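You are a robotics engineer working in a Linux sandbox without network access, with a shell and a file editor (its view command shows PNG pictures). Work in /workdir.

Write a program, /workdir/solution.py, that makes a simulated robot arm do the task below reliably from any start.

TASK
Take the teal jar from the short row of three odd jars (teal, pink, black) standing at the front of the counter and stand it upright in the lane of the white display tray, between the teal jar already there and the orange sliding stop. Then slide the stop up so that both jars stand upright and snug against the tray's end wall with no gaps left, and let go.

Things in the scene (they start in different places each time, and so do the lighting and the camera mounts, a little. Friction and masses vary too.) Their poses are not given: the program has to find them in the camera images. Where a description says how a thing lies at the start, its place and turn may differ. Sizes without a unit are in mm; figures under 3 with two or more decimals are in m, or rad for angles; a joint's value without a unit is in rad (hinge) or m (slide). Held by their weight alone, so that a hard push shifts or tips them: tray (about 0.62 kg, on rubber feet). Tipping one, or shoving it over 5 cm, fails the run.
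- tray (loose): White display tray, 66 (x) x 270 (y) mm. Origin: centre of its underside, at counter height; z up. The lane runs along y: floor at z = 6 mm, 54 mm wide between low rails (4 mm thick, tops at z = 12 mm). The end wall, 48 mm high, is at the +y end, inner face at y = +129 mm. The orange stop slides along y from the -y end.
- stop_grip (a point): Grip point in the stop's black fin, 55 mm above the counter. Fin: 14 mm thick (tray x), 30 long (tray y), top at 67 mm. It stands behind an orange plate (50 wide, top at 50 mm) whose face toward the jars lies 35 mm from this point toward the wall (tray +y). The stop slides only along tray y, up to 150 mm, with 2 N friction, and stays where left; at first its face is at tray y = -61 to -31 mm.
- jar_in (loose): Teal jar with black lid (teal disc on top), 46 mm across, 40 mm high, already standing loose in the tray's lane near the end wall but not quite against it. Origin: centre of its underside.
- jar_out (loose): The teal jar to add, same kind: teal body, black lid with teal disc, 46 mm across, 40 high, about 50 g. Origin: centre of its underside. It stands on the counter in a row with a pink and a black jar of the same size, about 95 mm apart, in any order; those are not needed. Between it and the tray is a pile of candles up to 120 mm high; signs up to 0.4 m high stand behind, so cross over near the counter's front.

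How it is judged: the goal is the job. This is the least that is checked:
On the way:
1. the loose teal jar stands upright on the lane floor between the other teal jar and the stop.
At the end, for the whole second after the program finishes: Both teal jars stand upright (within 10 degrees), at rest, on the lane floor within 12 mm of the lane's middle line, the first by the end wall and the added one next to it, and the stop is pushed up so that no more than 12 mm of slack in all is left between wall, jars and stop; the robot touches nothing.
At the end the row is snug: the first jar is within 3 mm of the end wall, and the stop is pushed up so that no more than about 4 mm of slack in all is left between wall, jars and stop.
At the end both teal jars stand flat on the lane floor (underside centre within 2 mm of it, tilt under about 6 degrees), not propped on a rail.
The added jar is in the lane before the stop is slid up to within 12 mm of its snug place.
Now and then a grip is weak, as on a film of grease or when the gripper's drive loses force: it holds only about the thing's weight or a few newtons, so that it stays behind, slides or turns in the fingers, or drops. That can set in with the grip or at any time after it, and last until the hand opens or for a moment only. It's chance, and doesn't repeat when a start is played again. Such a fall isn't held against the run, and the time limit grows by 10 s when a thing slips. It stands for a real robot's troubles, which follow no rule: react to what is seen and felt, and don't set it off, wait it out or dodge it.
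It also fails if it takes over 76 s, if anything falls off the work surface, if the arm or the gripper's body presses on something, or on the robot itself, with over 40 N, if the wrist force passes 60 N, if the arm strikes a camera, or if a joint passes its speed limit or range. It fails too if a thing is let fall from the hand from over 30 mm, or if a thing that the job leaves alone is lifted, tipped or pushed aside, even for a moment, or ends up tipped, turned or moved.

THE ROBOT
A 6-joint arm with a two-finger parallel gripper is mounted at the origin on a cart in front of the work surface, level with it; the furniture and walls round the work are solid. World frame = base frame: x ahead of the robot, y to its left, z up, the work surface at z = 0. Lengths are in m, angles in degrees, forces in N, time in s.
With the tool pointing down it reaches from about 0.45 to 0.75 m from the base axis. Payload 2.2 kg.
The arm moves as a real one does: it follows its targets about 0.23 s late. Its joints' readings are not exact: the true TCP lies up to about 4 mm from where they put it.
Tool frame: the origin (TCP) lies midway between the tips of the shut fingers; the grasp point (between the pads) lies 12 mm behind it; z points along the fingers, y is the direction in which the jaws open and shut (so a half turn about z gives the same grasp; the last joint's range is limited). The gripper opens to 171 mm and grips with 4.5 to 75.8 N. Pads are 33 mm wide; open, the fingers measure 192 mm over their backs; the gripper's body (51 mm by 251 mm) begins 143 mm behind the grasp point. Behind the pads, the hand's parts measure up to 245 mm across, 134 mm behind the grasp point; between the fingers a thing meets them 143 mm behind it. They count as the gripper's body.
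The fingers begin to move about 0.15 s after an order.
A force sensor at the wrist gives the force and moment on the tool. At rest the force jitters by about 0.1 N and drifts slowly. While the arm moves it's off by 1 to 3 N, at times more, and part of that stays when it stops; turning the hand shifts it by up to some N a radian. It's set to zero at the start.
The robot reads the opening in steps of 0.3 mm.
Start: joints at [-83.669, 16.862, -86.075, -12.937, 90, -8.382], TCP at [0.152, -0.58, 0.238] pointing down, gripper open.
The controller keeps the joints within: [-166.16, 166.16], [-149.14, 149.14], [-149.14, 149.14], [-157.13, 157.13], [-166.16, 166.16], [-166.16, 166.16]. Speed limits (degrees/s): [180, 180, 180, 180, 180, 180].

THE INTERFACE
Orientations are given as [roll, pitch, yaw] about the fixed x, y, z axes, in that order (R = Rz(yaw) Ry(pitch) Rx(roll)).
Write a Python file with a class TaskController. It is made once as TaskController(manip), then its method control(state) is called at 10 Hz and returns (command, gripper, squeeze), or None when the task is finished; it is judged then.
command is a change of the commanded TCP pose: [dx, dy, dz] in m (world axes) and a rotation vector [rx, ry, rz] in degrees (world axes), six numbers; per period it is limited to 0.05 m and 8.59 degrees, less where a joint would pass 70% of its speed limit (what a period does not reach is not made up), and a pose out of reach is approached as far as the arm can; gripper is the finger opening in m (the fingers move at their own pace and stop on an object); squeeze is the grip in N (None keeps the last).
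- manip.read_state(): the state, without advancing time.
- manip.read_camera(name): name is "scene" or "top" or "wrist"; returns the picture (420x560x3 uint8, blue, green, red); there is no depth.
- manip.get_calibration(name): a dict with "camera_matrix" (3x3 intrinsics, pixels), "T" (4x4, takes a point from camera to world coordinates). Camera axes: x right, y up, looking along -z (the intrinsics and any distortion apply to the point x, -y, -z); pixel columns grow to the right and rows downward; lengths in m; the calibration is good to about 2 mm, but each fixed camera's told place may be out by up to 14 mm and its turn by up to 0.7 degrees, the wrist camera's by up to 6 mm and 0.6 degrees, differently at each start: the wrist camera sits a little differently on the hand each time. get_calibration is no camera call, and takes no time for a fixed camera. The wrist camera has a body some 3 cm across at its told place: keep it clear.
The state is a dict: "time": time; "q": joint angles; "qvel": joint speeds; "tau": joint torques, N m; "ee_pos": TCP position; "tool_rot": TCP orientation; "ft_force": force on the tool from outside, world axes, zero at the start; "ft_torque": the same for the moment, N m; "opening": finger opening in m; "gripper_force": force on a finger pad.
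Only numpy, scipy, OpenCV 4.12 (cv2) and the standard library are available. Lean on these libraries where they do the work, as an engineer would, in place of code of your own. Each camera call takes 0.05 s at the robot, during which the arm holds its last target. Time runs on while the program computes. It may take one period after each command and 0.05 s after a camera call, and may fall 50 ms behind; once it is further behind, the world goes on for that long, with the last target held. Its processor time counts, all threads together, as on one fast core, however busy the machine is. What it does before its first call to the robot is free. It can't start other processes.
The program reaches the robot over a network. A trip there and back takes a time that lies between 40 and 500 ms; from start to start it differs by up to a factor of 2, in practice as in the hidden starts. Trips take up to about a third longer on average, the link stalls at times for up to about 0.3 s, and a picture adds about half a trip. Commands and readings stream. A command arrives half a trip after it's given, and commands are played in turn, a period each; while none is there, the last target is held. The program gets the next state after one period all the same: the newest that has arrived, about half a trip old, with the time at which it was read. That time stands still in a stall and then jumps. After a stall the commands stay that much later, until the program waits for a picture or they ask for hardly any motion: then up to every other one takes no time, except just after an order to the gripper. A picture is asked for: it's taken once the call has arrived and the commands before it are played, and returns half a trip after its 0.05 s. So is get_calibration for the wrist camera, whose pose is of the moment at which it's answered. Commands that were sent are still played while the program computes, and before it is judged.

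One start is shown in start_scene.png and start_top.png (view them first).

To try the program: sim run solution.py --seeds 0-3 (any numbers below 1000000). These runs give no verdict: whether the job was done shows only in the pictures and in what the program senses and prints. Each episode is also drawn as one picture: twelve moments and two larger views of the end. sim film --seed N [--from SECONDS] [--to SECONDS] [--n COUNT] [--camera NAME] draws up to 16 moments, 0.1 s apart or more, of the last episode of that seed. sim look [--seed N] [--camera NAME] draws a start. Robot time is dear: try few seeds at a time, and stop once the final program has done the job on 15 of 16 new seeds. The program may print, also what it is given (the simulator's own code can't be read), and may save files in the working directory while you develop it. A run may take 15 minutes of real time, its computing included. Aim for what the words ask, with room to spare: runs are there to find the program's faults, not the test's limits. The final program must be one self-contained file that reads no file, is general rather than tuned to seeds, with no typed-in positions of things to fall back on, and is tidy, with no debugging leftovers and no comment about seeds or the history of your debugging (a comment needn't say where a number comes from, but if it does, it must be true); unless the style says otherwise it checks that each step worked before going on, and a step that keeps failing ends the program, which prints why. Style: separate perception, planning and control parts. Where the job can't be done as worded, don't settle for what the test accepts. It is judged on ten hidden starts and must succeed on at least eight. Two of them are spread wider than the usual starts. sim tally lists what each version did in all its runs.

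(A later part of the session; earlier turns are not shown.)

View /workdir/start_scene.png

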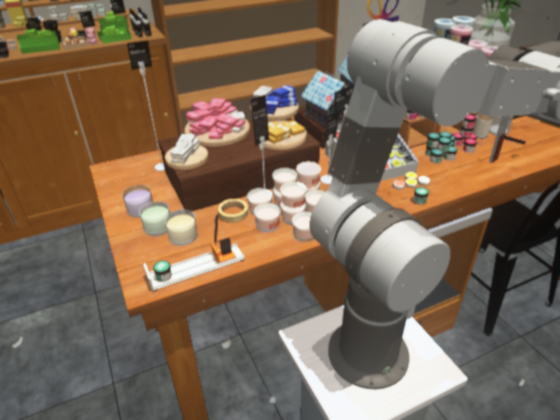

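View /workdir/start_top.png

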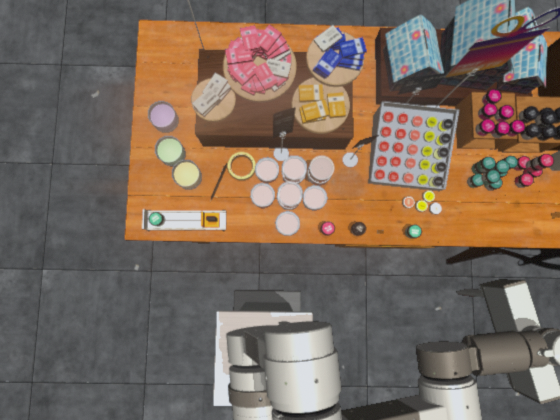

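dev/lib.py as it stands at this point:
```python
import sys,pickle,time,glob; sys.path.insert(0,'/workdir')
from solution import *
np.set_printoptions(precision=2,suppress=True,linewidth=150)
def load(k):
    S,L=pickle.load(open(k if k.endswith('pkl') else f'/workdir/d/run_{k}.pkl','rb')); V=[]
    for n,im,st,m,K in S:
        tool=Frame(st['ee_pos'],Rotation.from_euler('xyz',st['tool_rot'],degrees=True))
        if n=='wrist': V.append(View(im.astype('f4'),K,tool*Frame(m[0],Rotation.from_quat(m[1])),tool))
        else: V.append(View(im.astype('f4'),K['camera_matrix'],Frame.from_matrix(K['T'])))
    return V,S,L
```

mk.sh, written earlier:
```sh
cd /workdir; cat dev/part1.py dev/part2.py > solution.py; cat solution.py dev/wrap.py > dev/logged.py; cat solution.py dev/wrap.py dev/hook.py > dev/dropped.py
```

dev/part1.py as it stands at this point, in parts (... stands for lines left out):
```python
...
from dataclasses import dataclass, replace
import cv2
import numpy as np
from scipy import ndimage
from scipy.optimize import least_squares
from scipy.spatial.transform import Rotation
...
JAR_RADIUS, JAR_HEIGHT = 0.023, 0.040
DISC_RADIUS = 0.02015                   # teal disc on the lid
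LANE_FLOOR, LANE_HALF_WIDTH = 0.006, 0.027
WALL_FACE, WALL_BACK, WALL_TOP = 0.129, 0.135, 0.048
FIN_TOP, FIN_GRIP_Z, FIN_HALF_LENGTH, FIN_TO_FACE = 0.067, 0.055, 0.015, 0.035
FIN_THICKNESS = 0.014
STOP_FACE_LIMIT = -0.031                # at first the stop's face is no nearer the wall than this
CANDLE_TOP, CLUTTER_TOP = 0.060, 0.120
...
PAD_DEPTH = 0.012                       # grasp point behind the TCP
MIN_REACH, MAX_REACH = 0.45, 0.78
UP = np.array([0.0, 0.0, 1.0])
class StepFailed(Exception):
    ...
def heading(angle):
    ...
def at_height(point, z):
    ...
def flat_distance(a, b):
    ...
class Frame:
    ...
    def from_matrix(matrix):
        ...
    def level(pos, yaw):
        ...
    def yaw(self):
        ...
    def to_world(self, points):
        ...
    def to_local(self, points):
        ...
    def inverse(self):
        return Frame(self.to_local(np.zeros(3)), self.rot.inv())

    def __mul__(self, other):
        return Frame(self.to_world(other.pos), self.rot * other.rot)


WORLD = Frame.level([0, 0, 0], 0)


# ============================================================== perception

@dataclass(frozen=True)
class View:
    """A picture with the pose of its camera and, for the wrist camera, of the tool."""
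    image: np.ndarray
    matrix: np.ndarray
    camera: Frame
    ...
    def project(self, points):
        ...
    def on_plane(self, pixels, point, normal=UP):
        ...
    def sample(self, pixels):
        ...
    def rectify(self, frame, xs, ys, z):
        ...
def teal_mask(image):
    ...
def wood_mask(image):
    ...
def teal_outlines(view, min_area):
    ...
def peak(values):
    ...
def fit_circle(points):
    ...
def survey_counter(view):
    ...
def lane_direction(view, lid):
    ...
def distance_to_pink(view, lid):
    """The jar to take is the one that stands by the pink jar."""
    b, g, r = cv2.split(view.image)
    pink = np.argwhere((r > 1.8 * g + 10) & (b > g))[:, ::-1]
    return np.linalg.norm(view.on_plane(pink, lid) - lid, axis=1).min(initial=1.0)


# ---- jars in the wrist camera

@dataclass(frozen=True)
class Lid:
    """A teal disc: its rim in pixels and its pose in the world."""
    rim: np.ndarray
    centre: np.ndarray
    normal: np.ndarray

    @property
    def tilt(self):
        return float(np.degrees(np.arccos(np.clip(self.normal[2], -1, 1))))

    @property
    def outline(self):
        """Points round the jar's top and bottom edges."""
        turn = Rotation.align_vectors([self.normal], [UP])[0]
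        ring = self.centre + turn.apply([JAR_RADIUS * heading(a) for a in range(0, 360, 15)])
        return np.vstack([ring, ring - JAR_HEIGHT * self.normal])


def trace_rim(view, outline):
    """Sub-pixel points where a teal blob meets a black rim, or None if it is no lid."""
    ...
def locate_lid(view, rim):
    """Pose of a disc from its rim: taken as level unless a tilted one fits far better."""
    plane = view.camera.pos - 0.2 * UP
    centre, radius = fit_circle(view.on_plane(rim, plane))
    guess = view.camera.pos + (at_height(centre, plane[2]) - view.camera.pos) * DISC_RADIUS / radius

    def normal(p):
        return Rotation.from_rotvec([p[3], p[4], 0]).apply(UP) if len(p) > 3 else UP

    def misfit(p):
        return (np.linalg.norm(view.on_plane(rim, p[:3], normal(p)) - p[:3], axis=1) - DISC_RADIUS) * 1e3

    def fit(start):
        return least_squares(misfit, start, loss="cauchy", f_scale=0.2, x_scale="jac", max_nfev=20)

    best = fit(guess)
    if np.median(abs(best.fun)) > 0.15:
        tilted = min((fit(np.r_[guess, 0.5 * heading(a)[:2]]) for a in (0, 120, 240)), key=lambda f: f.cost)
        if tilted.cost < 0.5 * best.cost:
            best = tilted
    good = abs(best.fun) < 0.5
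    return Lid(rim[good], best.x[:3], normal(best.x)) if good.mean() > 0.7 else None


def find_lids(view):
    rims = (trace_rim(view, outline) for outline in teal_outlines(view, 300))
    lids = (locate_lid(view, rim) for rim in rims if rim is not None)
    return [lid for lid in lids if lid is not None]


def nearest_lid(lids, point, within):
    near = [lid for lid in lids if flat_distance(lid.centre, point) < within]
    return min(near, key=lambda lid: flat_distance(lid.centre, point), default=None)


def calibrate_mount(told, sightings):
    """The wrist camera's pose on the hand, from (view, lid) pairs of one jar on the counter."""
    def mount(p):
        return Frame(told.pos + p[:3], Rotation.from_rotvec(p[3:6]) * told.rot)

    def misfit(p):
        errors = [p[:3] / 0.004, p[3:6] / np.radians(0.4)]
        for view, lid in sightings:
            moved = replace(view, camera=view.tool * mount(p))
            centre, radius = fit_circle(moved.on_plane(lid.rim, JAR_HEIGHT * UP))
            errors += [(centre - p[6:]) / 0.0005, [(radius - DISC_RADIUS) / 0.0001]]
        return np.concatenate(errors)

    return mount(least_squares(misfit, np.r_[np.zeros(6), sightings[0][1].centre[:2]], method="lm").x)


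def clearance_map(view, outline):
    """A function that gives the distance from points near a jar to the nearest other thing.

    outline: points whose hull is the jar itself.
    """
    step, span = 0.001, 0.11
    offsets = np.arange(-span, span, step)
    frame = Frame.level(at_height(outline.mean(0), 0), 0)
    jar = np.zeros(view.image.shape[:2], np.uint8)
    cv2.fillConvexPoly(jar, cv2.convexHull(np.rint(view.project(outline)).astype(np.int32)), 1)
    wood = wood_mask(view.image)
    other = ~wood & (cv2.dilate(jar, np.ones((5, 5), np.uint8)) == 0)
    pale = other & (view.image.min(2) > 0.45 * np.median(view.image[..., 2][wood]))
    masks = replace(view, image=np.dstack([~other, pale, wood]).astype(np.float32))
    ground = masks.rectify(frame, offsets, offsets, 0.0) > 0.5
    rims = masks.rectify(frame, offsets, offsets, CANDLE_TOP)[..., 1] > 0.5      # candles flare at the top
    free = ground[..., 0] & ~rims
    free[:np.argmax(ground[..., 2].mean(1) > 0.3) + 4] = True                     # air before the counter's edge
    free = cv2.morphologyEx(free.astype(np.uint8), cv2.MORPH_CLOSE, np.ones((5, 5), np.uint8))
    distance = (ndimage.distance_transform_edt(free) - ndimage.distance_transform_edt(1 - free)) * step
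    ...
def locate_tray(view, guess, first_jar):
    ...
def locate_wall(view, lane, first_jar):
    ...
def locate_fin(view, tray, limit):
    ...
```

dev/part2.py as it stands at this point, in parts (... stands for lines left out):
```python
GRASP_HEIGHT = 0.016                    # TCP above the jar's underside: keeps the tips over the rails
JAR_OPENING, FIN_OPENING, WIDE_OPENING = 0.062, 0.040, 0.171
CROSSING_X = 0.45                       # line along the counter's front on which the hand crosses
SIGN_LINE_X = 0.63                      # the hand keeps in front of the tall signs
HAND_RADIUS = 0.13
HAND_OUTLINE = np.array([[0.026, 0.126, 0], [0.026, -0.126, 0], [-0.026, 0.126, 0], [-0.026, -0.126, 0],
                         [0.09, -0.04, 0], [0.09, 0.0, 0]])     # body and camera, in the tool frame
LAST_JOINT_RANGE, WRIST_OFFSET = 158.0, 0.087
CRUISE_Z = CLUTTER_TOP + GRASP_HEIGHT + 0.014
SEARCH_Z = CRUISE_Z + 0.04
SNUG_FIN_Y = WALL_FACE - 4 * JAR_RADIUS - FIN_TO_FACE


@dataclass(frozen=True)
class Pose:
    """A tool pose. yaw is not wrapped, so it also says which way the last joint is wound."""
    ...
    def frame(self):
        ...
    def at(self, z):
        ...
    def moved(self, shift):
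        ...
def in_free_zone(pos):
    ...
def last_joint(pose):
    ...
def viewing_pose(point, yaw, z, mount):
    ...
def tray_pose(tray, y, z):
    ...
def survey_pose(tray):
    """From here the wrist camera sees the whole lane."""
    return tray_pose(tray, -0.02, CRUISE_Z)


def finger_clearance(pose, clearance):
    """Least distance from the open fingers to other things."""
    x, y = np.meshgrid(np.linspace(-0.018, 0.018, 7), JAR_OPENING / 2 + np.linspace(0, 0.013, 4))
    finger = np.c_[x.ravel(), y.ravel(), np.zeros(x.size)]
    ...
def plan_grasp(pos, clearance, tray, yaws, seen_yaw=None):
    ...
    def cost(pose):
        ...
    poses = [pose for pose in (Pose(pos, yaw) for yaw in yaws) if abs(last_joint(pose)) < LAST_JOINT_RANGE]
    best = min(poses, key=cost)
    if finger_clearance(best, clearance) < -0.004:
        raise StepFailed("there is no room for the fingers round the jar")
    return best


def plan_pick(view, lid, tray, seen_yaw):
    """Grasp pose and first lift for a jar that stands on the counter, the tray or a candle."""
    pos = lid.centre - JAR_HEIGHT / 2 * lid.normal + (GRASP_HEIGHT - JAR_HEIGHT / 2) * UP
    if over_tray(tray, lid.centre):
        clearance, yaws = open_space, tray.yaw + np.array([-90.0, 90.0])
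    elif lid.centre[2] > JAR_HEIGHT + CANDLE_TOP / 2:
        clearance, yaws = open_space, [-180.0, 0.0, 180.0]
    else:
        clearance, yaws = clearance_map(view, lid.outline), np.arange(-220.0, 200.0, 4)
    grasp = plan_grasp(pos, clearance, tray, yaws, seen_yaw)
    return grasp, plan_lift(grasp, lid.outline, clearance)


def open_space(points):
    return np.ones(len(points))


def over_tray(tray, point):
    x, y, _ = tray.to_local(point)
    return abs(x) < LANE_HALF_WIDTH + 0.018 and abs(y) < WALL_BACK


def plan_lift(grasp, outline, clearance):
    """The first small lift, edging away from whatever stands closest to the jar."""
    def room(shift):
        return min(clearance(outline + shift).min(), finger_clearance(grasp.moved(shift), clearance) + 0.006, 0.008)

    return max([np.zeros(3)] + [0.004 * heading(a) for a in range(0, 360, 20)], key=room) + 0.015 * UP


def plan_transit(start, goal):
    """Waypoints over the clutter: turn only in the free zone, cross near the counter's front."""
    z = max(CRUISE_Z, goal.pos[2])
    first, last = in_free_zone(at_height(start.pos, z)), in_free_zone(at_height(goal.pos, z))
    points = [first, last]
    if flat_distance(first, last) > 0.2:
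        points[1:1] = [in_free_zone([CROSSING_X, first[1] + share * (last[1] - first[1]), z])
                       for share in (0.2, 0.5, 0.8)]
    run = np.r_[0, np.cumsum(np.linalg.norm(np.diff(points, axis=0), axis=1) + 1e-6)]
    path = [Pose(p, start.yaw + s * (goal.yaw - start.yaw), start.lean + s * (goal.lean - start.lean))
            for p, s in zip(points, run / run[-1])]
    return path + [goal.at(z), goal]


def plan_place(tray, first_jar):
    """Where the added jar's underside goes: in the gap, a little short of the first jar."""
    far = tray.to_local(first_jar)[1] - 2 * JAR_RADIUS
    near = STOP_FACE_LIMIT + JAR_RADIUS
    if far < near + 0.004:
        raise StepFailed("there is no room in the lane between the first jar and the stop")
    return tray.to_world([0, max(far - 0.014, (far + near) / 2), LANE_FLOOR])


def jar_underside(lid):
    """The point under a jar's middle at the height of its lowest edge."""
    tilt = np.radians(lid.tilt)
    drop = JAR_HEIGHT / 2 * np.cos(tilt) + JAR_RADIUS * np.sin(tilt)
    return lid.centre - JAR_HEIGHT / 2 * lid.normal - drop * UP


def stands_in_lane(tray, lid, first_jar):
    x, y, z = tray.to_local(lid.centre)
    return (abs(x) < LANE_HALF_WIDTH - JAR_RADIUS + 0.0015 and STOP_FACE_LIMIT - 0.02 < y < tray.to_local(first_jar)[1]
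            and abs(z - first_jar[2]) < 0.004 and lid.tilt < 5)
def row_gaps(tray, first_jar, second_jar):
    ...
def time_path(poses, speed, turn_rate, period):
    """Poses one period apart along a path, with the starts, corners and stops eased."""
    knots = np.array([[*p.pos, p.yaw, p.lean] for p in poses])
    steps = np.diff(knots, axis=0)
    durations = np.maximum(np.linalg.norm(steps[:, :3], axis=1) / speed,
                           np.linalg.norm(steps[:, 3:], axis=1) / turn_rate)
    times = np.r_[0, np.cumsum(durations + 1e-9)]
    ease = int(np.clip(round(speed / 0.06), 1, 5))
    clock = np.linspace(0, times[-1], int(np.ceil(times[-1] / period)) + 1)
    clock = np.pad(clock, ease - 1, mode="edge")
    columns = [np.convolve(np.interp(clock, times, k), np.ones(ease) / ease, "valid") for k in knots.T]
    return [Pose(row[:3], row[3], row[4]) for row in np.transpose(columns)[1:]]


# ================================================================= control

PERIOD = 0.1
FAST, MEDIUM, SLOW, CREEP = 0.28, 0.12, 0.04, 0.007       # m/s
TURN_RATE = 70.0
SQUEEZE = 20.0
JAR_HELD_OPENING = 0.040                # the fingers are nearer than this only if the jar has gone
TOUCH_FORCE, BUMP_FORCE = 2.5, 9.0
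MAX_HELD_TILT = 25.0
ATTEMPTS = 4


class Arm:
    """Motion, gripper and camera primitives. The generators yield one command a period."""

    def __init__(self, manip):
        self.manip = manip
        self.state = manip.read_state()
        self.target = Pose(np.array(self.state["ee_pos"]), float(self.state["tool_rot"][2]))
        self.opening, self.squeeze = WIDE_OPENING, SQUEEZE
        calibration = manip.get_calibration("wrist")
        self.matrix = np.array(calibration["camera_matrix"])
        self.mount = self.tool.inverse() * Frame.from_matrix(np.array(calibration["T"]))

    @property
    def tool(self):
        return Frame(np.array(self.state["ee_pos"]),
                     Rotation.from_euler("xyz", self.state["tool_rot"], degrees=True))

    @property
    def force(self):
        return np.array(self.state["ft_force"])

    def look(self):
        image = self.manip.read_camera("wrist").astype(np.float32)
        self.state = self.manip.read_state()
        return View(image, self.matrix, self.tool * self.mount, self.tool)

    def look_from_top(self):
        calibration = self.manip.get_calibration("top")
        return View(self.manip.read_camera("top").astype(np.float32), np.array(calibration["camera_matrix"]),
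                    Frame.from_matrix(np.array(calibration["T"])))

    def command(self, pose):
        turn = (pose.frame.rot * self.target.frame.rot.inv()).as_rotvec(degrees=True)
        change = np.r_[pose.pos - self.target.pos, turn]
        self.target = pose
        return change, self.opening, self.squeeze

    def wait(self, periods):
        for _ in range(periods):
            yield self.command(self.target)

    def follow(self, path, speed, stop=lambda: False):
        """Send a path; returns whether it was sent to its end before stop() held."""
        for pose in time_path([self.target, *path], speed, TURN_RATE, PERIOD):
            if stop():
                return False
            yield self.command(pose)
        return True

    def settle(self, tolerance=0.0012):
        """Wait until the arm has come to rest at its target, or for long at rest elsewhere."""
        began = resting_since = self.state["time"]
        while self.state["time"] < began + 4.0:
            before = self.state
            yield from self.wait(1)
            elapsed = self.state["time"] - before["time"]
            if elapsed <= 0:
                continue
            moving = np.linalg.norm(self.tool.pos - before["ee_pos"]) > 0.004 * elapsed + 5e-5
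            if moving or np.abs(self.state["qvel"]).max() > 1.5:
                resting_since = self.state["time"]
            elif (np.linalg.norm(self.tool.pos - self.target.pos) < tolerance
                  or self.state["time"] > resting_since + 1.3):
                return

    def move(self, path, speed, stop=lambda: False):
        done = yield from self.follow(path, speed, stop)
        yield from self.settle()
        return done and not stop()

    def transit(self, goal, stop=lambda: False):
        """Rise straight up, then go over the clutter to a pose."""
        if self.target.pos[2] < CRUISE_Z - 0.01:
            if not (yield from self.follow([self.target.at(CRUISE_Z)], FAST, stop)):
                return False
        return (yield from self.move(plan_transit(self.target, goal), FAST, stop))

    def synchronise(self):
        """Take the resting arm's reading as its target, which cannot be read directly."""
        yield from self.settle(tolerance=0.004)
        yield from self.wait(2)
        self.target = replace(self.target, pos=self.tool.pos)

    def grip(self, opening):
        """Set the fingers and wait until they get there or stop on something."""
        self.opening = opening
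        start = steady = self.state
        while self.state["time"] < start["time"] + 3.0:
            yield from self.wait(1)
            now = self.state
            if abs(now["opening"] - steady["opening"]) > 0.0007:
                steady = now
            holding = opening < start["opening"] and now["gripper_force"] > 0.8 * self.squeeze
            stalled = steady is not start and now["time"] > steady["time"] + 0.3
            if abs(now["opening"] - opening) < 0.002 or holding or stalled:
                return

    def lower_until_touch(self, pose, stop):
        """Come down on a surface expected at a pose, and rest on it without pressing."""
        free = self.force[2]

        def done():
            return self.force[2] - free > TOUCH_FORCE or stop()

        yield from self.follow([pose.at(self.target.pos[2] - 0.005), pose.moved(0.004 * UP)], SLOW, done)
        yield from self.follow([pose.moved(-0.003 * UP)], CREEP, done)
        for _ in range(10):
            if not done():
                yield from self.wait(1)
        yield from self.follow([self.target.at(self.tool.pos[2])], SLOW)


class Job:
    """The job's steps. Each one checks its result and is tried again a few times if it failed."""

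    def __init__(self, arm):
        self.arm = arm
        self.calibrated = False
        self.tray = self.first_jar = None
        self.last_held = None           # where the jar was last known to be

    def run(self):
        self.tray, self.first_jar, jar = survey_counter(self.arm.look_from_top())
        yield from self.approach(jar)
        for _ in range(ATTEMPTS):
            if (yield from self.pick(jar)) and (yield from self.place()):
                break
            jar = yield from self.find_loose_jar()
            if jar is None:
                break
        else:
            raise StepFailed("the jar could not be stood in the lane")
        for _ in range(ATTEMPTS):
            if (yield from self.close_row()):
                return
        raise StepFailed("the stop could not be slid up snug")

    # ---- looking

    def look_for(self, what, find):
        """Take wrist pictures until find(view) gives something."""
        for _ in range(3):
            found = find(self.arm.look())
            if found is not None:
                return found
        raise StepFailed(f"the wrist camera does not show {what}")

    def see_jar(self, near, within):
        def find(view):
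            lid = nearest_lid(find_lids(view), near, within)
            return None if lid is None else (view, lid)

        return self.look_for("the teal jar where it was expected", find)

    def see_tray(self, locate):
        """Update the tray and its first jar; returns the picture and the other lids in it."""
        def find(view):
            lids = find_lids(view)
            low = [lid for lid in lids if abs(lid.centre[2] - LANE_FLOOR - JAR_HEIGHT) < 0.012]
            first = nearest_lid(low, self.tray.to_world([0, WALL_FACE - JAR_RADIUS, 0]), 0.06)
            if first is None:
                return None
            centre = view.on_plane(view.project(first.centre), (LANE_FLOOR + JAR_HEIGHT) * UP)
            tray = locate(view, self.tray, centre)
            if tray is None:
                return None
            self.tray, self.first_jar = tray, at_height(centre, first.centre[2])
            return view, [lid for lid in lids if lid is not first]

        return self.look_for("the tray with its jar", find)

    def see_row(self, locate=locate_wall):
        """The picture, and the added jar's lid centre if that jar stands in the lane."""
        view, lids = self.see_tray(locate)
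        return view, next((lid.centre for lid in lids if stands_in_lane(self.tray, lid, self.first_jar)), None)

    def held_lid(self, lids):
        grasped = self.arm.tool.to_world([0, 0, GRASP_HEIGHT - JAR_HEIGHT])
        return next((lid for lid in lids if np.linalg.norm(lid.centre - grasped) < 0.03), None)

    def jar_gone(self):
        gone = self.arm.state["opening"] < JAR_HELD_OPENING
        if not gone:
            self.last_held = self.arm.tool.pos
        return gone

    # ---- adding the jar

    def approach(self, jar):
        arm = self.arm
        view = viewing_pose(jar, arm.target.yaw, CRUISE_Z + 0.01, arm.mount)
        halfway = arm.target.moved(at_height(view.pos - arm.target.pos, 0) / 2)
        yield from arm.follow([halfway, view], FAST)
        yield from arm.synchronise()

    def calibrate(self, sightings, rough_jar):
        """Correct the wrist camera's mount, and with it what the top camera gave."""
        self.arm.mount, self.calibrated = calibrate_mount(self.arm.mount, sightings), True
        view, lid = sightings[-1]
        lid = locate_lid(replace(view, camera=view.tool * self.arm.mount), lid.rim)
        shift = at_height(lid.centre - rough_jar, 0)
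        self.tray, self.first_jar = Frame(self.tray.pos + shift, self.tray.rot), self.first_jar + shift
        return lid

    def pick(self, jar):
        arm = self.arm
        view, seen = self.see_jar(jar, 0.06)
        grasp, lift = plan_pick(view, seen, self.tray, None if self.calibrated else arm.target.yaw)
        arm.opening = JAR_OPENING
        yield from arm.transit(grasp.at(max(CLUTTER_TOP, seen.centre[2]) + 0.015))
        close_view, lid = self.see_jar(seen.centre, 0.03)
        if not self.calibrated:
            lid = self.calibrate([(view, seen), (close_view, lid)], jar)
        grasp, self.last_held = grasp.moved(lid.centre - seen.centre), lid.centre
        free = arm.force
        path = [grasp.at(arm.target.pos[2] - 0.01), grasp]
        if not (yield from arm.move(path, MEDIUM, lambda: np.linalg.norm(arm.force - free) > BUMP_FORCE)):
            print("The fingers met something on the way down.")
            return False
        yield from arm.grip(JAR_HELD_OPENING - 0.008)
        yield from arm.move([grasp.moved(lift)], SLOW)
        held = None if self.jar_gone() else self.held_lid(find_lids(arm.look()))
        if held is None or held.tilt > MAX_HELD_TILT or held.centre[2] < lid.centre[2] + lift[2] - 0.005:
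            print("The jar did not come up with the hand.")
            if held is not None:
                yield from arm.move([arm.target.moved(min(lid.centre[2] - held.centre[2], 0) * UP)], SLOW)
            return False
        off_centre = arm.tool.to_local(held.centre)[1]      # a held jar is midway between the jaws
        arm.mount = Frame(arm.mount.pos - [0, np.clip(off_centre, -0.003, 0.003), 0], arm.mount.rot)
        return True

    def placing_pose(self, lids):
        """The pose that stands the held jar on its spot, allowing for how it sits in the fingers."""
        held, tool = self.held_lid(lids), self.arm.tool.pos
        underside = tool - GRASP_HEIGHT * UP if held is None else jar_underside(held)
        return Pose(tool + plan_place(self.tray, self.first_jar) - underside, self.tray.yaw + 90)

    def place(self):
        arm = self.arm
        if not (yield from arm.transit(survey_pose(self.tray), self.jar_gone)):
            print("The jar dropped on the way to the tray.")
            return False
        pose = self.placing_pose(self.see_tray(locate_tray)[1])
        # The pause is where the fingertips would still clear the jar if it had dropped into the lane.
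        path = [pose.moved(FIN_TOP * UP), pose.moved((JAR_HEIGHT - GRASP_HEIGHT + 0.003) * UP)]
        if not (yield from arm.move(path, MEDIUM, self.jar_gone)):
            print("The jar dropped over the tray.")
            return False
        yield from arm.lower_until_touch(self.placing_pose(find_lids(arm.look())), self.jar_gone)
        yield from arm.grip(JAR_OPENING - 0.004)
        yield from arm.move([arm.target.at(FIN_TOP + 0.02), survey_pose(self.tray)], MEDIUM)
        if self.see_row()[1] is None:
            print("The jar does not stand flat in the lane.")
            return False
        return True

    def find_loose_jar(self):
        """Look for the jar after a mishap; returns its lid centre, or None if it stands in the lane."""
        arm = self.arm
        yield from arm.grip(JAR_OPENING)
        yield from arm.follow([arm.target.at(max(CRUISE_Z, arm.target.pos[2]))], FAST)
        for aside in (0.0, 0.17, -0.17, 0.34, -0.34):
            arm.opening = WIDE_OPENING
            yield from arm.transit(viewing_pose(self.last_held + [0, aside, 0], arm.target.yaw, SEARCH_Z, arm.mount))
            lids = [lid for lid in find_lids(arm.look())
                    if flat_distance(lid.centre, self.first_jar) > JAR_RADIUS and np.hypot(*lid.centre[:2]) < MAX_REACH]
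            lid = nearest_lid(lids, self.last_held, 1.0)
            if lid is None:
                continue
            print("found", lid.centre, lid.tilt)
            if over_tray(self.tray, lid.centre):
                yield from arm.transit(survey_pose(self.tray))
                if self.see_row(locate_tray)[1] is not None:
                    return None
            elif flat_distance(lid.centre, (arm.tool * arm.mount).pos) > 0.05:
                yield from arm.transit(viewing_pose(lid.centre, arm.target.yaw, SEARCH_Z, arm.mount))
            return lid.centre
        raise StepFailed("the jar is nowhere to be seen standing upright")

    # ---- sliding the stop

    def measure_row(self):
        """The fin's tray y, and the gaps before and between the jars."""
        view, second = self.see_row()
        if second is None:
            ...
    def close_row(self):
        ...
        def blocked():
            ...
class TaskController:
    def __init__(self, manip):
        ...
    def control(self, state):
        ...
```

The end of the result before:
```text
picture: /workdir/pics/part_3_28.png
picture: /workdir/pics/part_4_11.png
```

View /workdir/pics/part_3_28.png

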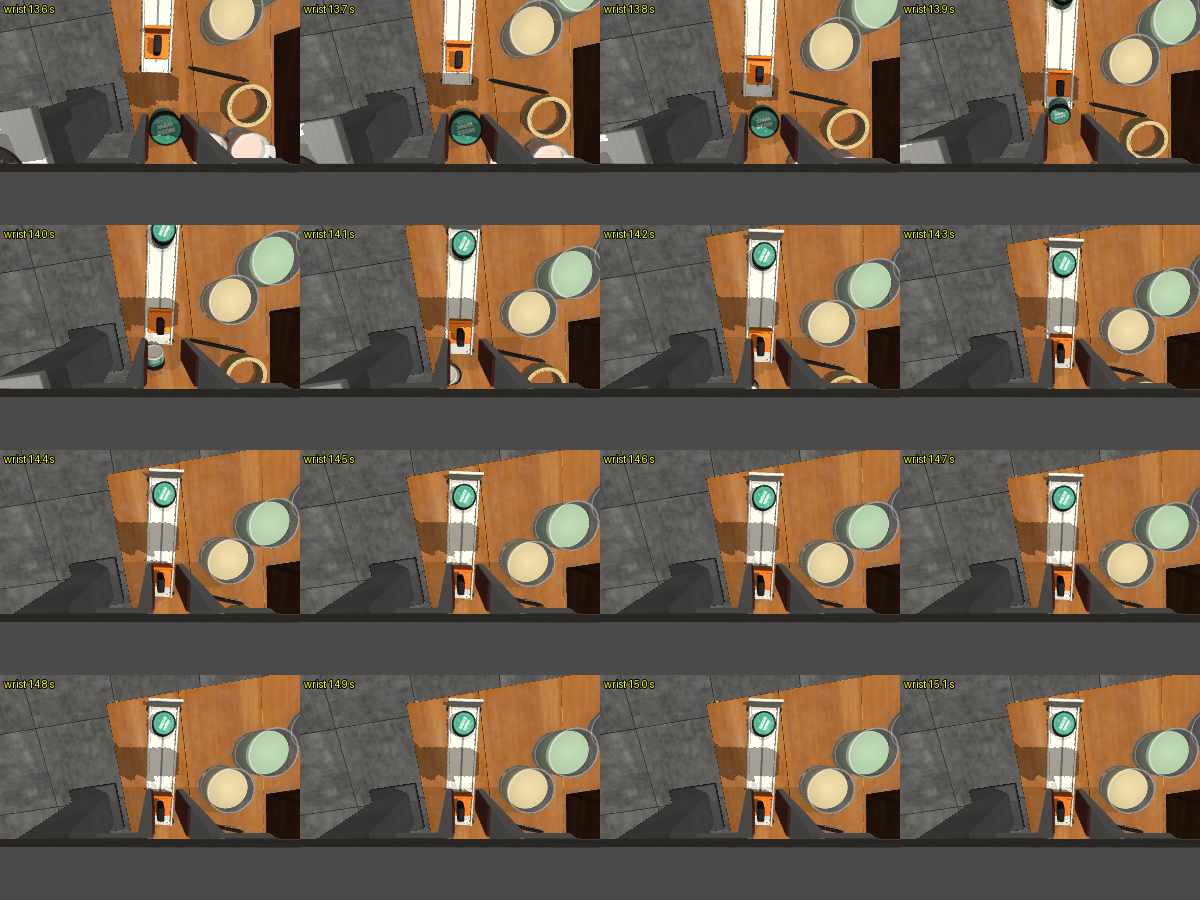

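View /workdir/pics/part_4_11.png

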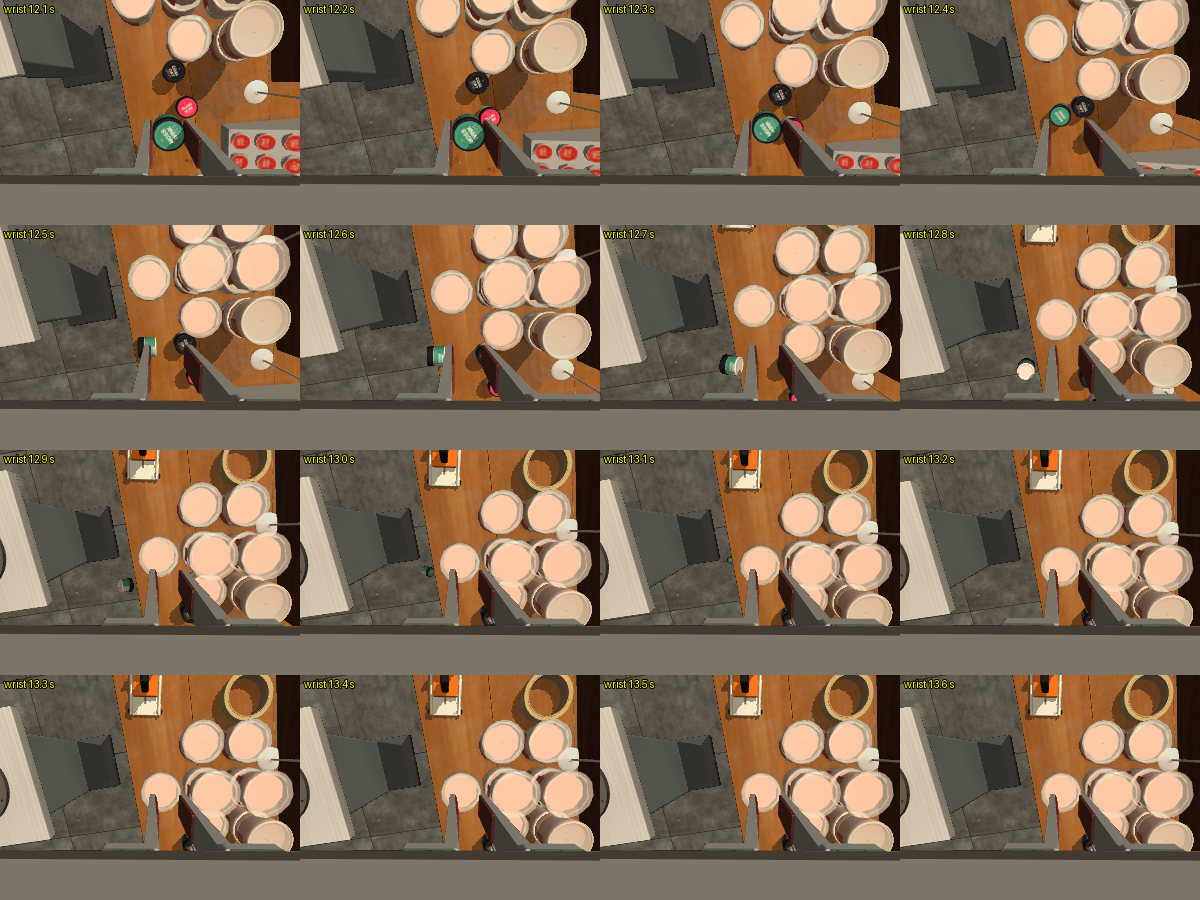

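```bash
cd /workdir; python3 - <<'E'
s=open('dev/part1.py').read()
s=s.replace('''    """A teal disc: its rim in pixels and its pose in the world."""
    rim: np.ndarray
    centre: np.ndarray
    normal: np.ndarray
''','''    """A teal jar, given by the pose of its lid's disc and, if that is in view, its rim in pixels."""
    centre: np.ndarray
    normal: np.ndarray
    rim: np.ndarray = None

    @property
    def middle(self):
        return self.centre - JAR_HEIGHT / 2 * self.normal

    @property
    def lying(self):
        return self.tilt > 45
''')
s=s.replace("Lid(rim[good], best.x[:3], normal(best.x))","Lid(best.x[:3], normal(best.x), rim[good])")
s=s.replace('''def nearest_lid(lids, point, within):
    near = [lid for lid in lids if flat_distance(lid.centre, point) < within]
    return min(near, key=lambda lid: flat_distance(lid.centre, point), default=None)
''','''def nearest_lid(lids, point, within):
    near = [lid for lid in lids if flat_distance(lid.middle, point) < within]
    return min(near, key=lambda lid: flat_distance(lid.middle, point), default=None)


def locate_lying_jar(view, near, floor):
    """A jar on its side near a point, as the best match of a black band beside a teal one."""
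    step, span = 0.001, 0.05
    offsets = np.arange(-span, span, step)
    best = (0.8, None)
    for yaw in range(0, 360, 5):
        frame = Frame.level(at_height(near, 0), yaw)
        colours = view.rectify(frame, offsets, offsets, floor + 1.6 * JAR_RADIUS)
        black = np.clip((60 - colours.max(2)) / 25, 0, 1) * (colours.max(2) > 0)
        band, around = cv2.blur(black, (43, 13)), cv2.blur(black, (55, 23))
        body = np.roll(cv2.blur(teal_mask(colours).astype(np.float32), (39, 19)), 17, axis=0)
        score = (1.8 * band - 1.8 * around + 0.25 * band + np.minimum(body, 0.25) + 0.3 * body)[25:-15, 20:-20]
        i, j = np.unravel_index(score.argmax(), score.shape)
        if score[i, j] > best[0]:
            top = frame.to_world([offsets[i + 25] + 0.007, offsets[j + 20], floor + JAR_RADIUS])
            best = (score[i, j], Lid(top, heading(yaw)))
    return best[1]


def find_jars(view, tray):
    """Teal jars within reach, standing or lying."""
    standing = [lid for lid in find_lids(view) if not lid.lying]
    jars = list(standing)
    for outline in sorted(teal_outlines(view, 100), key=cv2.contourArea, reverse=True):
        spot = view.on_plane(outline[:, 0].mean(0), JAR_HEIGHT * UP)
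        known = [view.on_plane(view.project(jar.middle), spot) for jar in jars]
        if np.hypot(*spot[:2]) < MAX_REACH and all(flat_distance(spot, k) > 0.035 for k in known):
            lying = locate_lying_jar(view, spot, LANE_FLOOR if over_tray(tray, spot) else 0.0)
            jars += [] if lying is None else [lying]
    return [jar for jar in jars if np.hypot(*jar.middle[:2]) < MAX_REACH]
''')
s=s.replace('''# ============================================================== perception
''','''def over_tray(tray, point):
    x, y, _ = tray.to_local(point)
    return abs(x) < LANE_HALF_WIDTH + 0.018 and abs(y) < WALL_BACK


# ============================================================== perception
''').replace('''WORLD = Frame.level([0, 0, 0], 0)


''','')
s=s.replace("    return best[1]\n","    print(best[0])\n    return best[1]\n").replace("best = (0.8, None)","best = (0.3, None)")
open('dev/part1.py','w').write(s)
s=open('dev/part2.py').read()
a=s.index("def over_tray"); b=s.index("def plan_lift"); s=s[:a]+s[b:]
open('dev/part2.py','w').write(s)
E
sh dev/mk.sh; cat > dev/t5.py <<'E'
from lib import *
out=[]
for k in sys.argv[1:]:
    V,S,L=load(k); tray,f,j=survey_counter(V[0])
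    for v in V[4:]:
        t0=time.time(); J=find_jars(v,tray)
        for x in J:
            if not x.lying: continue
            print(k,x.middle*1e3,x.normal,time.time()-t0)
            c=v.project(x.middle); im=cv2.resize(cv2.getRectSubPix(v.image,(90,90),tuple(c)),None,fx=4,fy=4,interpolation=cv2.INTER_CUBIC)
            for p in v.project(x.outline): cv2.circle(im,tuple(((p-c+45)*4).astype(int)),2,(0,0,255),-1)
            out.append(im)
while len(out)%4: out.append(out[0]*0)
cv2.imwrite('m.png',np.clip(np.vstack([np.hstack(out[i:i+4]) for i in range(0,len(out),4)]),0,255).astype('u1'))
E
python3 dev/t5.py 561_267 755_280 558_276 728_278 361_277 281_279
```

View /workdir/m.png

```text
0.796246
561_267 [480.58 315.37  29.  ] [-0.17 -0.98  0.  ] 0.15223932266235352
1.6246455
755_280 [ 398.65 -135.33   23.  ] [-1.  0.  0.] 0.12299418449401855
1.4715252
755_280 [ 398.52 -126.73   23.  ] [-0.98  0.17  0.  ] 0.1217811107635498
1.6268278
755_280 [ 398.82 -141.46   23.  ] [-1.  0.  0.] 0.12460446357727051
0.6203502
558_276 [479.96 312.56  29.  ] [0.09 1.   0.  ] 0.2129664421081543
1.4816346
728_278 [394.8  115.82  23.  ] [-0.98  0.17  0.  ] 0.18941879272460938
1.5102748
728_278 [395.6  121.73  23.  ] [-0.98  0.17  0.  ] 0.197951078414917
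0.73179543
361_277 [479.78  -5.37  23.  ] [-1.   -0.09  0.  ] 0.17529821395874023
0.8623421
361_277 [477.9  -11.75  23.  ] [-1.  0.  0.] 0.18093037605285645
```

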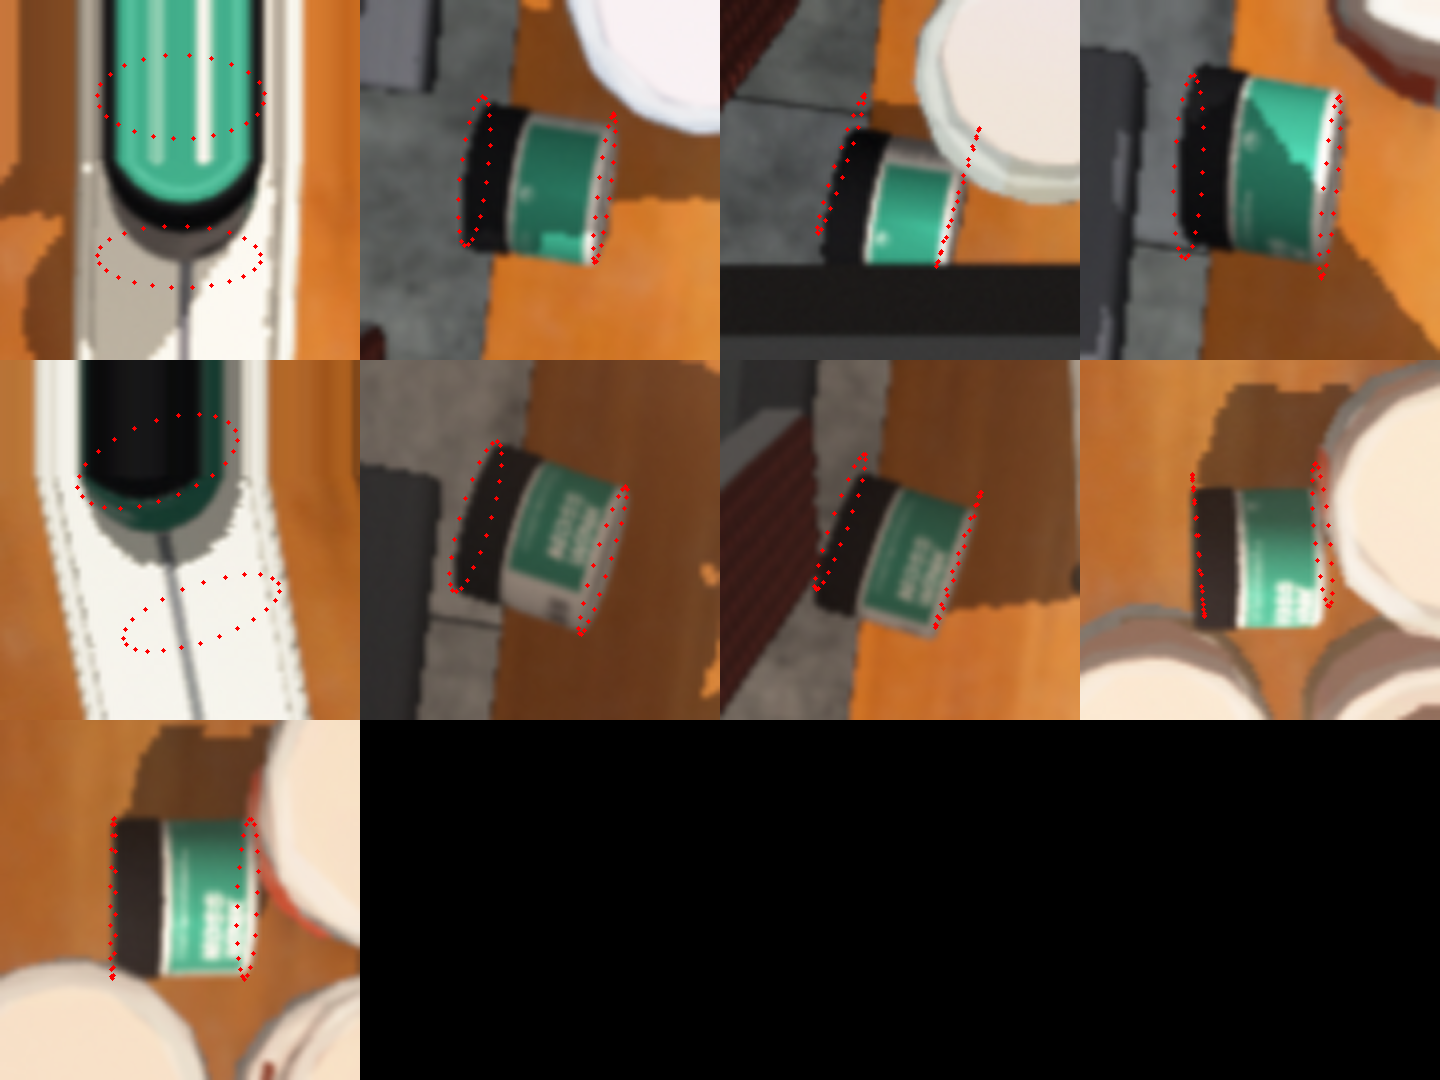

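```bash
cd /workdir; python3 - <<'E'
s=open('dev/part1.py').read()
s=s.replace("    print(best[0])\n","").replace("best = (0.3, None)","best = (0.55, None)")
s=s.replace("floor + 1.6 * JAR_RADIUS)","floor + 1.25 * JAR_RADIUS)")
s=s.replace("black = np.clip((60 - colours.max(2)) / 25, 0, 1) * (colours.max(2) > 0)","black = np.clip(np.log(90 / (colours.max(2) + 1)), 0, 1) * (colours.max(2) > 0)")
s=s.replace("score = (1.8 * band - 1.8 * around + 0.25 * band + np.minimum(body, 0.25) + 0.3 * body)","score = (2 * band - 1.8 * around + np.minimum(body, 0.2) + 0.3 * body)")
a=s.index("def find_jars"); b=s.index("def calibrate_mount")
s=s[:a]+'''def find_loose_jars(view, tray, first_jar):
    """Teal jars within reach, standing or lying, other than the tray's first jar."""
    jars = [lid for lid in find_lids(view) if not lid.lying]
    for outline in sorted(teal_outlines(view, 50), key=cv2.contourArea, reverse=True):
        spot = view.on_plane(outline[:, 0].mean(0), JAR_RADIUS * UP)
        known = view.on_plane(view.project([first_jar - JAR_HEIGHT / 2 * UP] + [jar.middle for jar in jars]), spot)
        if np.hypot(*spot[:2]) < MAX_REACH and np.linalg.norm(known - spot, axis=1).min() > 0.033:
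            lying = locate_lying_jar(view, spot, LANE_FLOOR if over_tray(tray, spot) else 0.0)
            if lying is not None:
                jars.append(lying)
    return [jar for jar in jars
            if np.hypot(*jar.middle[:2]) < MAX_REACH and flat_distance(jar.middle, first_jar) > 1.3 * JAR_RADIUS]


'''+s[b:]
s=s.replace("def nearest_lid(lids, point, within):","def nearest_lid(lids, point, within=np.inf):")
open('dev/part1.py','w').write(s)

s=open('dev/part2.py').read()
a=s.index("def plan_pick"); b=s.index("def open_space")
s=s[:a]+'''def grasp_point(jar):
    """Where the TCP goes to take a jar from above."""
    if jar.lying:
        return jar.middle + LYING_GRASP_SHIFT * jar.normal - PAD_DEPTH * UP
    return jar.middle + (GRASP_HEIGHT - JAR_HEIGHT / 2) * UP


def plan_pick(view, jar, tray, seen_yaw):
    """Grasp pose and first lift for a jar on the counter, the tray or a candle."""
    on_tray, on_candle = over_tray(tray, jar.middle), jar.middle[2] > CANDLE_TOP
    clearance = open_space if on_tray or on_candle else clearance_map(view, jar.outline)
    if jar.lying:                       # lid towards the camera, so that leaning back raises both
        axis = np.degrees(np.arctan2(jar.normal[1], jar.normal[0]))
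        yaws = [axis + turn + skew for turn in (-360, 0, 360) for skew in (0, -8, 8, -16, 16)]
        yaws = [yaw for yaw in yaws if abs(last_joint(Pose(jar.middle, yaw))) < LAST_JOINT_RANGE][:1]
    elif on_tray:
        yaws = [tray.yaw - 90, tray.yaw + 90]
    elif on_candle:
        yaws = [-180.0, 0.0, 180.0]
    else:
        yaws = np.arange(-220.0, 200.0, 4)
    grasp = plan_grasp(grasp_point(jar), clearance, tray, yaws, seen_yaw)
    return grasp, plan_lift(grasp, jar.outline, clearance)


'''+s[b:]
s=s.replace("yaws = [axis + turn + skew for turn in (-360, 0, 360) for skew in (0, -8, 8, -16, 16)]","yaws = [axis + skew + turn for skew in (0, -6, 6, -12, 12, -18, 18) for turn in (360, 0, -360)]")
s=s.replace("LAST_JOINT_RANGE, WRIST_OFFSET = 158.0","LAST_JOINT_RANGE, WRIST_OFFSET = 160.0")
s=s.replace("SEARCH_Z =","LYING_GRASP_SHIFT = 0.004               # towards the lid: keeps the leaning fingertips over the rails\nRIGHTING_LEAN = 62.0                    # enough for a jar taken on its side to settle on its base\nSEARCH_Z =")
s=s.replace('''def jar_underside(lid):
    """The point under a jar's middle at the height of its lowest edge."""
    tilt = np.radians(lid.tilt)
    drop = JAR_HEIGHT / 2 * np.cos(tilt) + JAR_RADIUS * np.sin(tilt)
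    return lid.centre - JAR_HEIGHT / 2 * lid.normal - drop * UP
''','''def plan_set_down(tray, first_jar, in_hand):
    """The pose that puts a jar, given in the tool frame, with its lowest edge on its spot."""
    on_side = abs(in_hand.normal[2]) < 0.7
    pose = Pose(np.zeros(3), tray.yaw + 90, RIGHTING_LEAN if on_side else 0.0)
    jar = in_hand.seen_from(pose.frame.inverse())
    underside = at_height(jar.middle, jar.outline[:, 2].min())
    return pose.moved(plan_place(tray, first_jar, 0.028 if on_side else 0.014) - underside)
''')
s=s.replace("def plan_place(tray, first_jar):","def plan_place(tray, first_jar, gap):").replace("max(far - 0.014,","max(far - gap,")
s=s.replace("np.linalg.norm(steps[:, 3:], axis=1) / turn_rate)","(abs(steps[:, 3]) + 2 * abs(steps[:, 4])) / turn_rate)")
s=s.replace('''    return tray_pose(tray, -0.02, CRUISE_Z)
''','''    return tray_pose(tray, -0.02, CRUISE_Z)


def delivery_pose(tray):
    """Over the lane's gap, with the first jar, the wall and some centre line in view past the held jar."""
    return tray_pose(tray, 0.01, 0.105)
''')
s=s.replace("start.lean + s * (goal.lean - start.lean))","0.0)").replace(''', 0.0)
            for p, s in zip(points, run / run[-1])]''',''') for p, s in zip(points, run / run[-1])]''')

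a=s.index("    def see_jar(self"); b=s.index("    def see_tray")
s=s[:a]+'''    def see_jar(self, near, within):
        def find(view):
            jar = nearest_lid(find_loose_jars(view, self.tray, self.first_jar), near, within)
            return None if jar is None else (view, jar)

        return self.look_for("the teal jar where it was expected", find)

'''+s[b:]
a=s.index("    def held_lid"); b=s.index("    def jar_gone")
s=s[:a]+'''    def see_held(self, lids):
        """Update how the jar sits in the fingers; returns its lid if that is in view."""
        tool = self.arm.tool
        expected = tool.to_world(self.in_hand.centre)
        held = next((lid for lid in lids if np.linalg.norm(lid.centre - expected) < 0.03 and not lid.lying), None)
        if held is not None:
            self.in_hand = held.seen_from(tool)
        return held

'''+s[b:]
s=s.replace("        self.last_held = None ","        self.in_hand = None             # the held jar, in the tool frame\n        self.last_held = None ")
a=s.index("    def pick(self"); b=s.index("    # ---- sliding")
s=s[:a]+'''    def pick(self, near):
        arm = self.arm
        view, seen = self.see_jar(near, 0.06)
        grasp, lift = plan_pick(view, seen, self.tray, None if self.calibrated else arm.target.yaw)
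        print("grasp", grasp, lift, seen.normal)
        arm.opening = JAR_OPENING
        yield from arm.transit(grasp.at(max(CLUTTER_TOP, seen.centre[2]) + 0.015))
        close_view, jar = self.see_jar(seen.middle, 0.03)
        if not self.calibrated:
            jar = self.calibrate([(view, seen), (close_view, jar)], near)
        grasp, self.last_held = replace(grasp, pos=grasp_point(jar)), jar.middle
        free = arm.force
        path = [grasp.at(arm.target.pos[2] - 0.01), grasp]
        if not (yield from arm.move(path, MEDIUM, lambda: np.linalg.norm(arm.force - free) > BUMP_FORCE)):
            print("The fingers met something on the way down.")
            return False
        yield from arm.grip(JAR_HELD_OPENING - 0.008)
        self.in_hand = jar.seen_from(grasp.frame)
        yield from arm.move([grasp.moved(lift)], SLOW)
        if self.jar_gone() or not (jar.lying or (yield from self.check_lift(jar.centre[2], lift[2]))):
            print("The jar did not come up with the hand.")
            return False
        return True

    def check_lift(self, lid_z, rise):
        """Whether the jar has risen squarely with the hand; if not, it is put back."""
        arm = self.arm
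        held = self.see_held(find_lids(arm.look()))
        if held is None or held.tilt > MAX_HELD_TILT or held.centre[2] < lid_z + rise - 0.005:
            risen = rise if held is None else np.clip(held.centre[2] - lid_z, 0, rise)
            yield from arm.lower_until_touch(arm.target.moved(-risen * UP), self.jar_gone)
            return False
        off_centre = np.clip(self.in_hand.centre[1], -0.003, 0.003)     # a held jar is midway between the jaws
        arm.mount = Frame(arm.mount.pos - [0, off_centre, 0], arm.mount.rot)
        return True

    def place(self):
        arm = self.arm
        if not (yield from arm.transit(delivery_pose(self.tray), self.jar_gone)):
            print("The jar dropped on the way to the tray.")
            return False
        self.see_held(self.see_tray(locate_tray)[1])
        pose = plan_set_down(self.tray, self.first_jar, self.in_hand)
        # The pause is where the fingertips would still clear the jar if it had dropped into the lane.
        path = [pose.moved(FIN_TOP * UP), pose.moved((JAR_HEIGHT - GRASP_HEIGHT + 0.003) * UP)]
        if not (yield from arm.move(path, MEDIUM, self.jar_gone)):
            print("The jar dropped over the tray.")
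            return False
        self.see_held(find_lids(arm.look()))
        yield from arm.lower_until_touch(plan_set_down(self.tray, self.first_jar, self.in_hand), self.jar_gone)
        yield from arm.grip(JAR_OPENING - 0.004)
        yield from arm.move([arm.target.at(FIN_TOP + 0.03), survey_pose(self.tray)], MEDIUM)
        if self.see_row(locate_tray)[1] is None:
            print("The jar does not stand flat in the lane.")
            return False
        return True

    def find_loose_jar(self):
        """Look for the jar after a mishap; returns where it is, or None if it stands in the lane."""
        arm = self.arm
        yield from arm.grip(JAR_OPENING)
        yield from arm.follow([arm.target.at(max(CRUISE_Z, arm.target.pos[2]))], FAST)
        for aside in (0.0, -0.2, 0.2):
            arm.opening = WIDE_OPENING
            yield from arm.transit(viewing_pose(self.last_held + [0, aside, 0], arm.target.yaw, SEARCH_Z, arm.mount))
            jar = nearest_lid(find_loose_jars(arm.look(), self.tray, self.first_jar), self.last_held)
            if jar is None:
                continue
            print("found", jar.middle, jar.normal)
            if over_tray(self.tray, jar.middle):
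                yield from arm.transit(survey_pose(self.tray))
                if not jar.lying and self.see_row(locate_tray)[1] is not None:
                    return None
            else:
                yield from arm.transit(viewing_pose(jar.middle, arm.target.yaw, CRUISE_Z + 0.01, arm.mount))
            return jar.middle
        raise StepFailed("the dropped jar is not to be seen standing or lying within reach")

'''+s[b:]
open('dev/part2.py','w').write(s)
s=open('dev/part1.py').read()
s=s.replace('''        return np.vstack([ring, ring - JAR_HEIGHT * self.normal])
''','''        return np.vstack([ring, ring - JAR_HEIGHT * self.normal])

    def seen_from(self, frame):
        return Lid(frame.to_local(self.centre), frame.rot.inv().apply(self.normal))
''')
open('dev/part1.py','w').write(s)
E
sh dev/mk.sh; sed -i 's/find_jars(v,tray)/find_loose_jars(v,tray,f)/' dev/t5.py; python3 dev/t5.py 561_267 755_280 558_276 728_278 361_277 281_279;  echo "-0.15 0.03 0.12" > d/drop.txt; for s in 12 14; do sim run dev/dropped.py --seeds $s; done
```

```text
755_280 [ 396.73 -137.11   23.  ] [-1.    0.09  0.  ] 0.1201772689819336
755_280 [ 397.5  -130.45   23.  ] [-0.98  0.17  0.  ] 0.17107510566711426
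755_280 [ 397.8  -138.59   23.  ] [-1.  0.  0.] 0.17499732971191406
728_278 [393.5  116.44  23.  ] [-0.98  0.17  0.  ] 0.17307305335998535
728_278 [393.83 118.22  23.  ] [-0.98  0.17  0.  ] 0.17811965942382812
361_277 [478.58  -8.71  23.  ] [-1.  0.  0.] 0.16659092903137207
361_277 [477.64 -11.33  23.  ] [-1.  0.  0.] 0.16391444206237793
seed 12: ran (56.43 s, 0.34 s of it while the program computed)
  peaks (forces smoothed over 0.04 s; joint_speed as a share of its limit): {'wrist_N': 9.07, 'joint_speed': 0.4}
  printed:
    [3.5] grasp Pose(pos=array([ 0.4625, -0.3663,  0.0223]), yaw=np.float64(96.0), lean=0.0) [0.    0.    0.015] [0. 0. 1.]
    [12.8] forced drop at [ 0.45   -0.1459  0.15  ]
    [14.5] The jar dropped on the way to the tray.
    [18.3] found [ 0.3881 -0.1205  0.023 ] [-0.9063 -0.4226  0.    ]
    [20.1] grasp Pose(pos=array([ 0.3869, -0.1214,  0.011 ]), yaw=np.float64(-155.00000000000003), lean=0.0) [-0.0031  0.0026  0.015 ] [-0.9063 -0.4226  0.    ]
    [50.7] gaps [ 5.75   -0.0526] 2.1239705078861464 [0.4463 0.2254 0.    ]
    [52.3] gaps [-0.25   -0.0865] 2.816301119380168 [0.4463 0.2254 0.    ]
    [55.0] end [-0.25   -0.1393] -1.3194128721952385 [0.4463 0.2256 0.    ]
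    [55.0] log 755_509 mount corr [-0.1121  0.5001  4.3857]
    [55.0] grip events [(13.2, 0.0, 47.3)]
seed 12 drawn, picture: /workdir/pics/film_24_12.png
1 run
seed 14: ran (39.45 s, 0.61 s of it while the program computed)
  peaks (forces smoothed over 0.04 s; joint_speed as a share of its limit): {'wrist_N': 7.03, 'joint_speed': 0.44}
  printed:
    [3.3] grasp Pose(pos=array([ 0.5182, -0.4048,  0.0137]), yaw=np.float64(48.0), lean=0.0) [0.    0.    0.015] [0. 0. 1.]
    [12.7] forced drop at [0.45   0.0376 0.15  ]
    [14.3] The jar dropped on the way to the tray.
    [17.7] found [0.3925 0.1147 0.023 ] [-0.9962  0.0872  0.    ]
    [19.3] grasp Pose(pos=array([0.3896, 0.1151, 0.011 ]), yaw=np.float64(163.0), lean=0.0) [0.    0.    0.015] [-0.9962  0.0872  0.    ]
    [38.1] Stopped: the added jar no longer stands in the lane.
    [38.1] log 728_354 mount corr [ 2.5131 -1.2463 -2.2205]
    [38.1] grip events [(13.0, 0.0, 46.7)]
seed 14 drawn, picture: /workdir/pics/film_25_14.png
1 run
```

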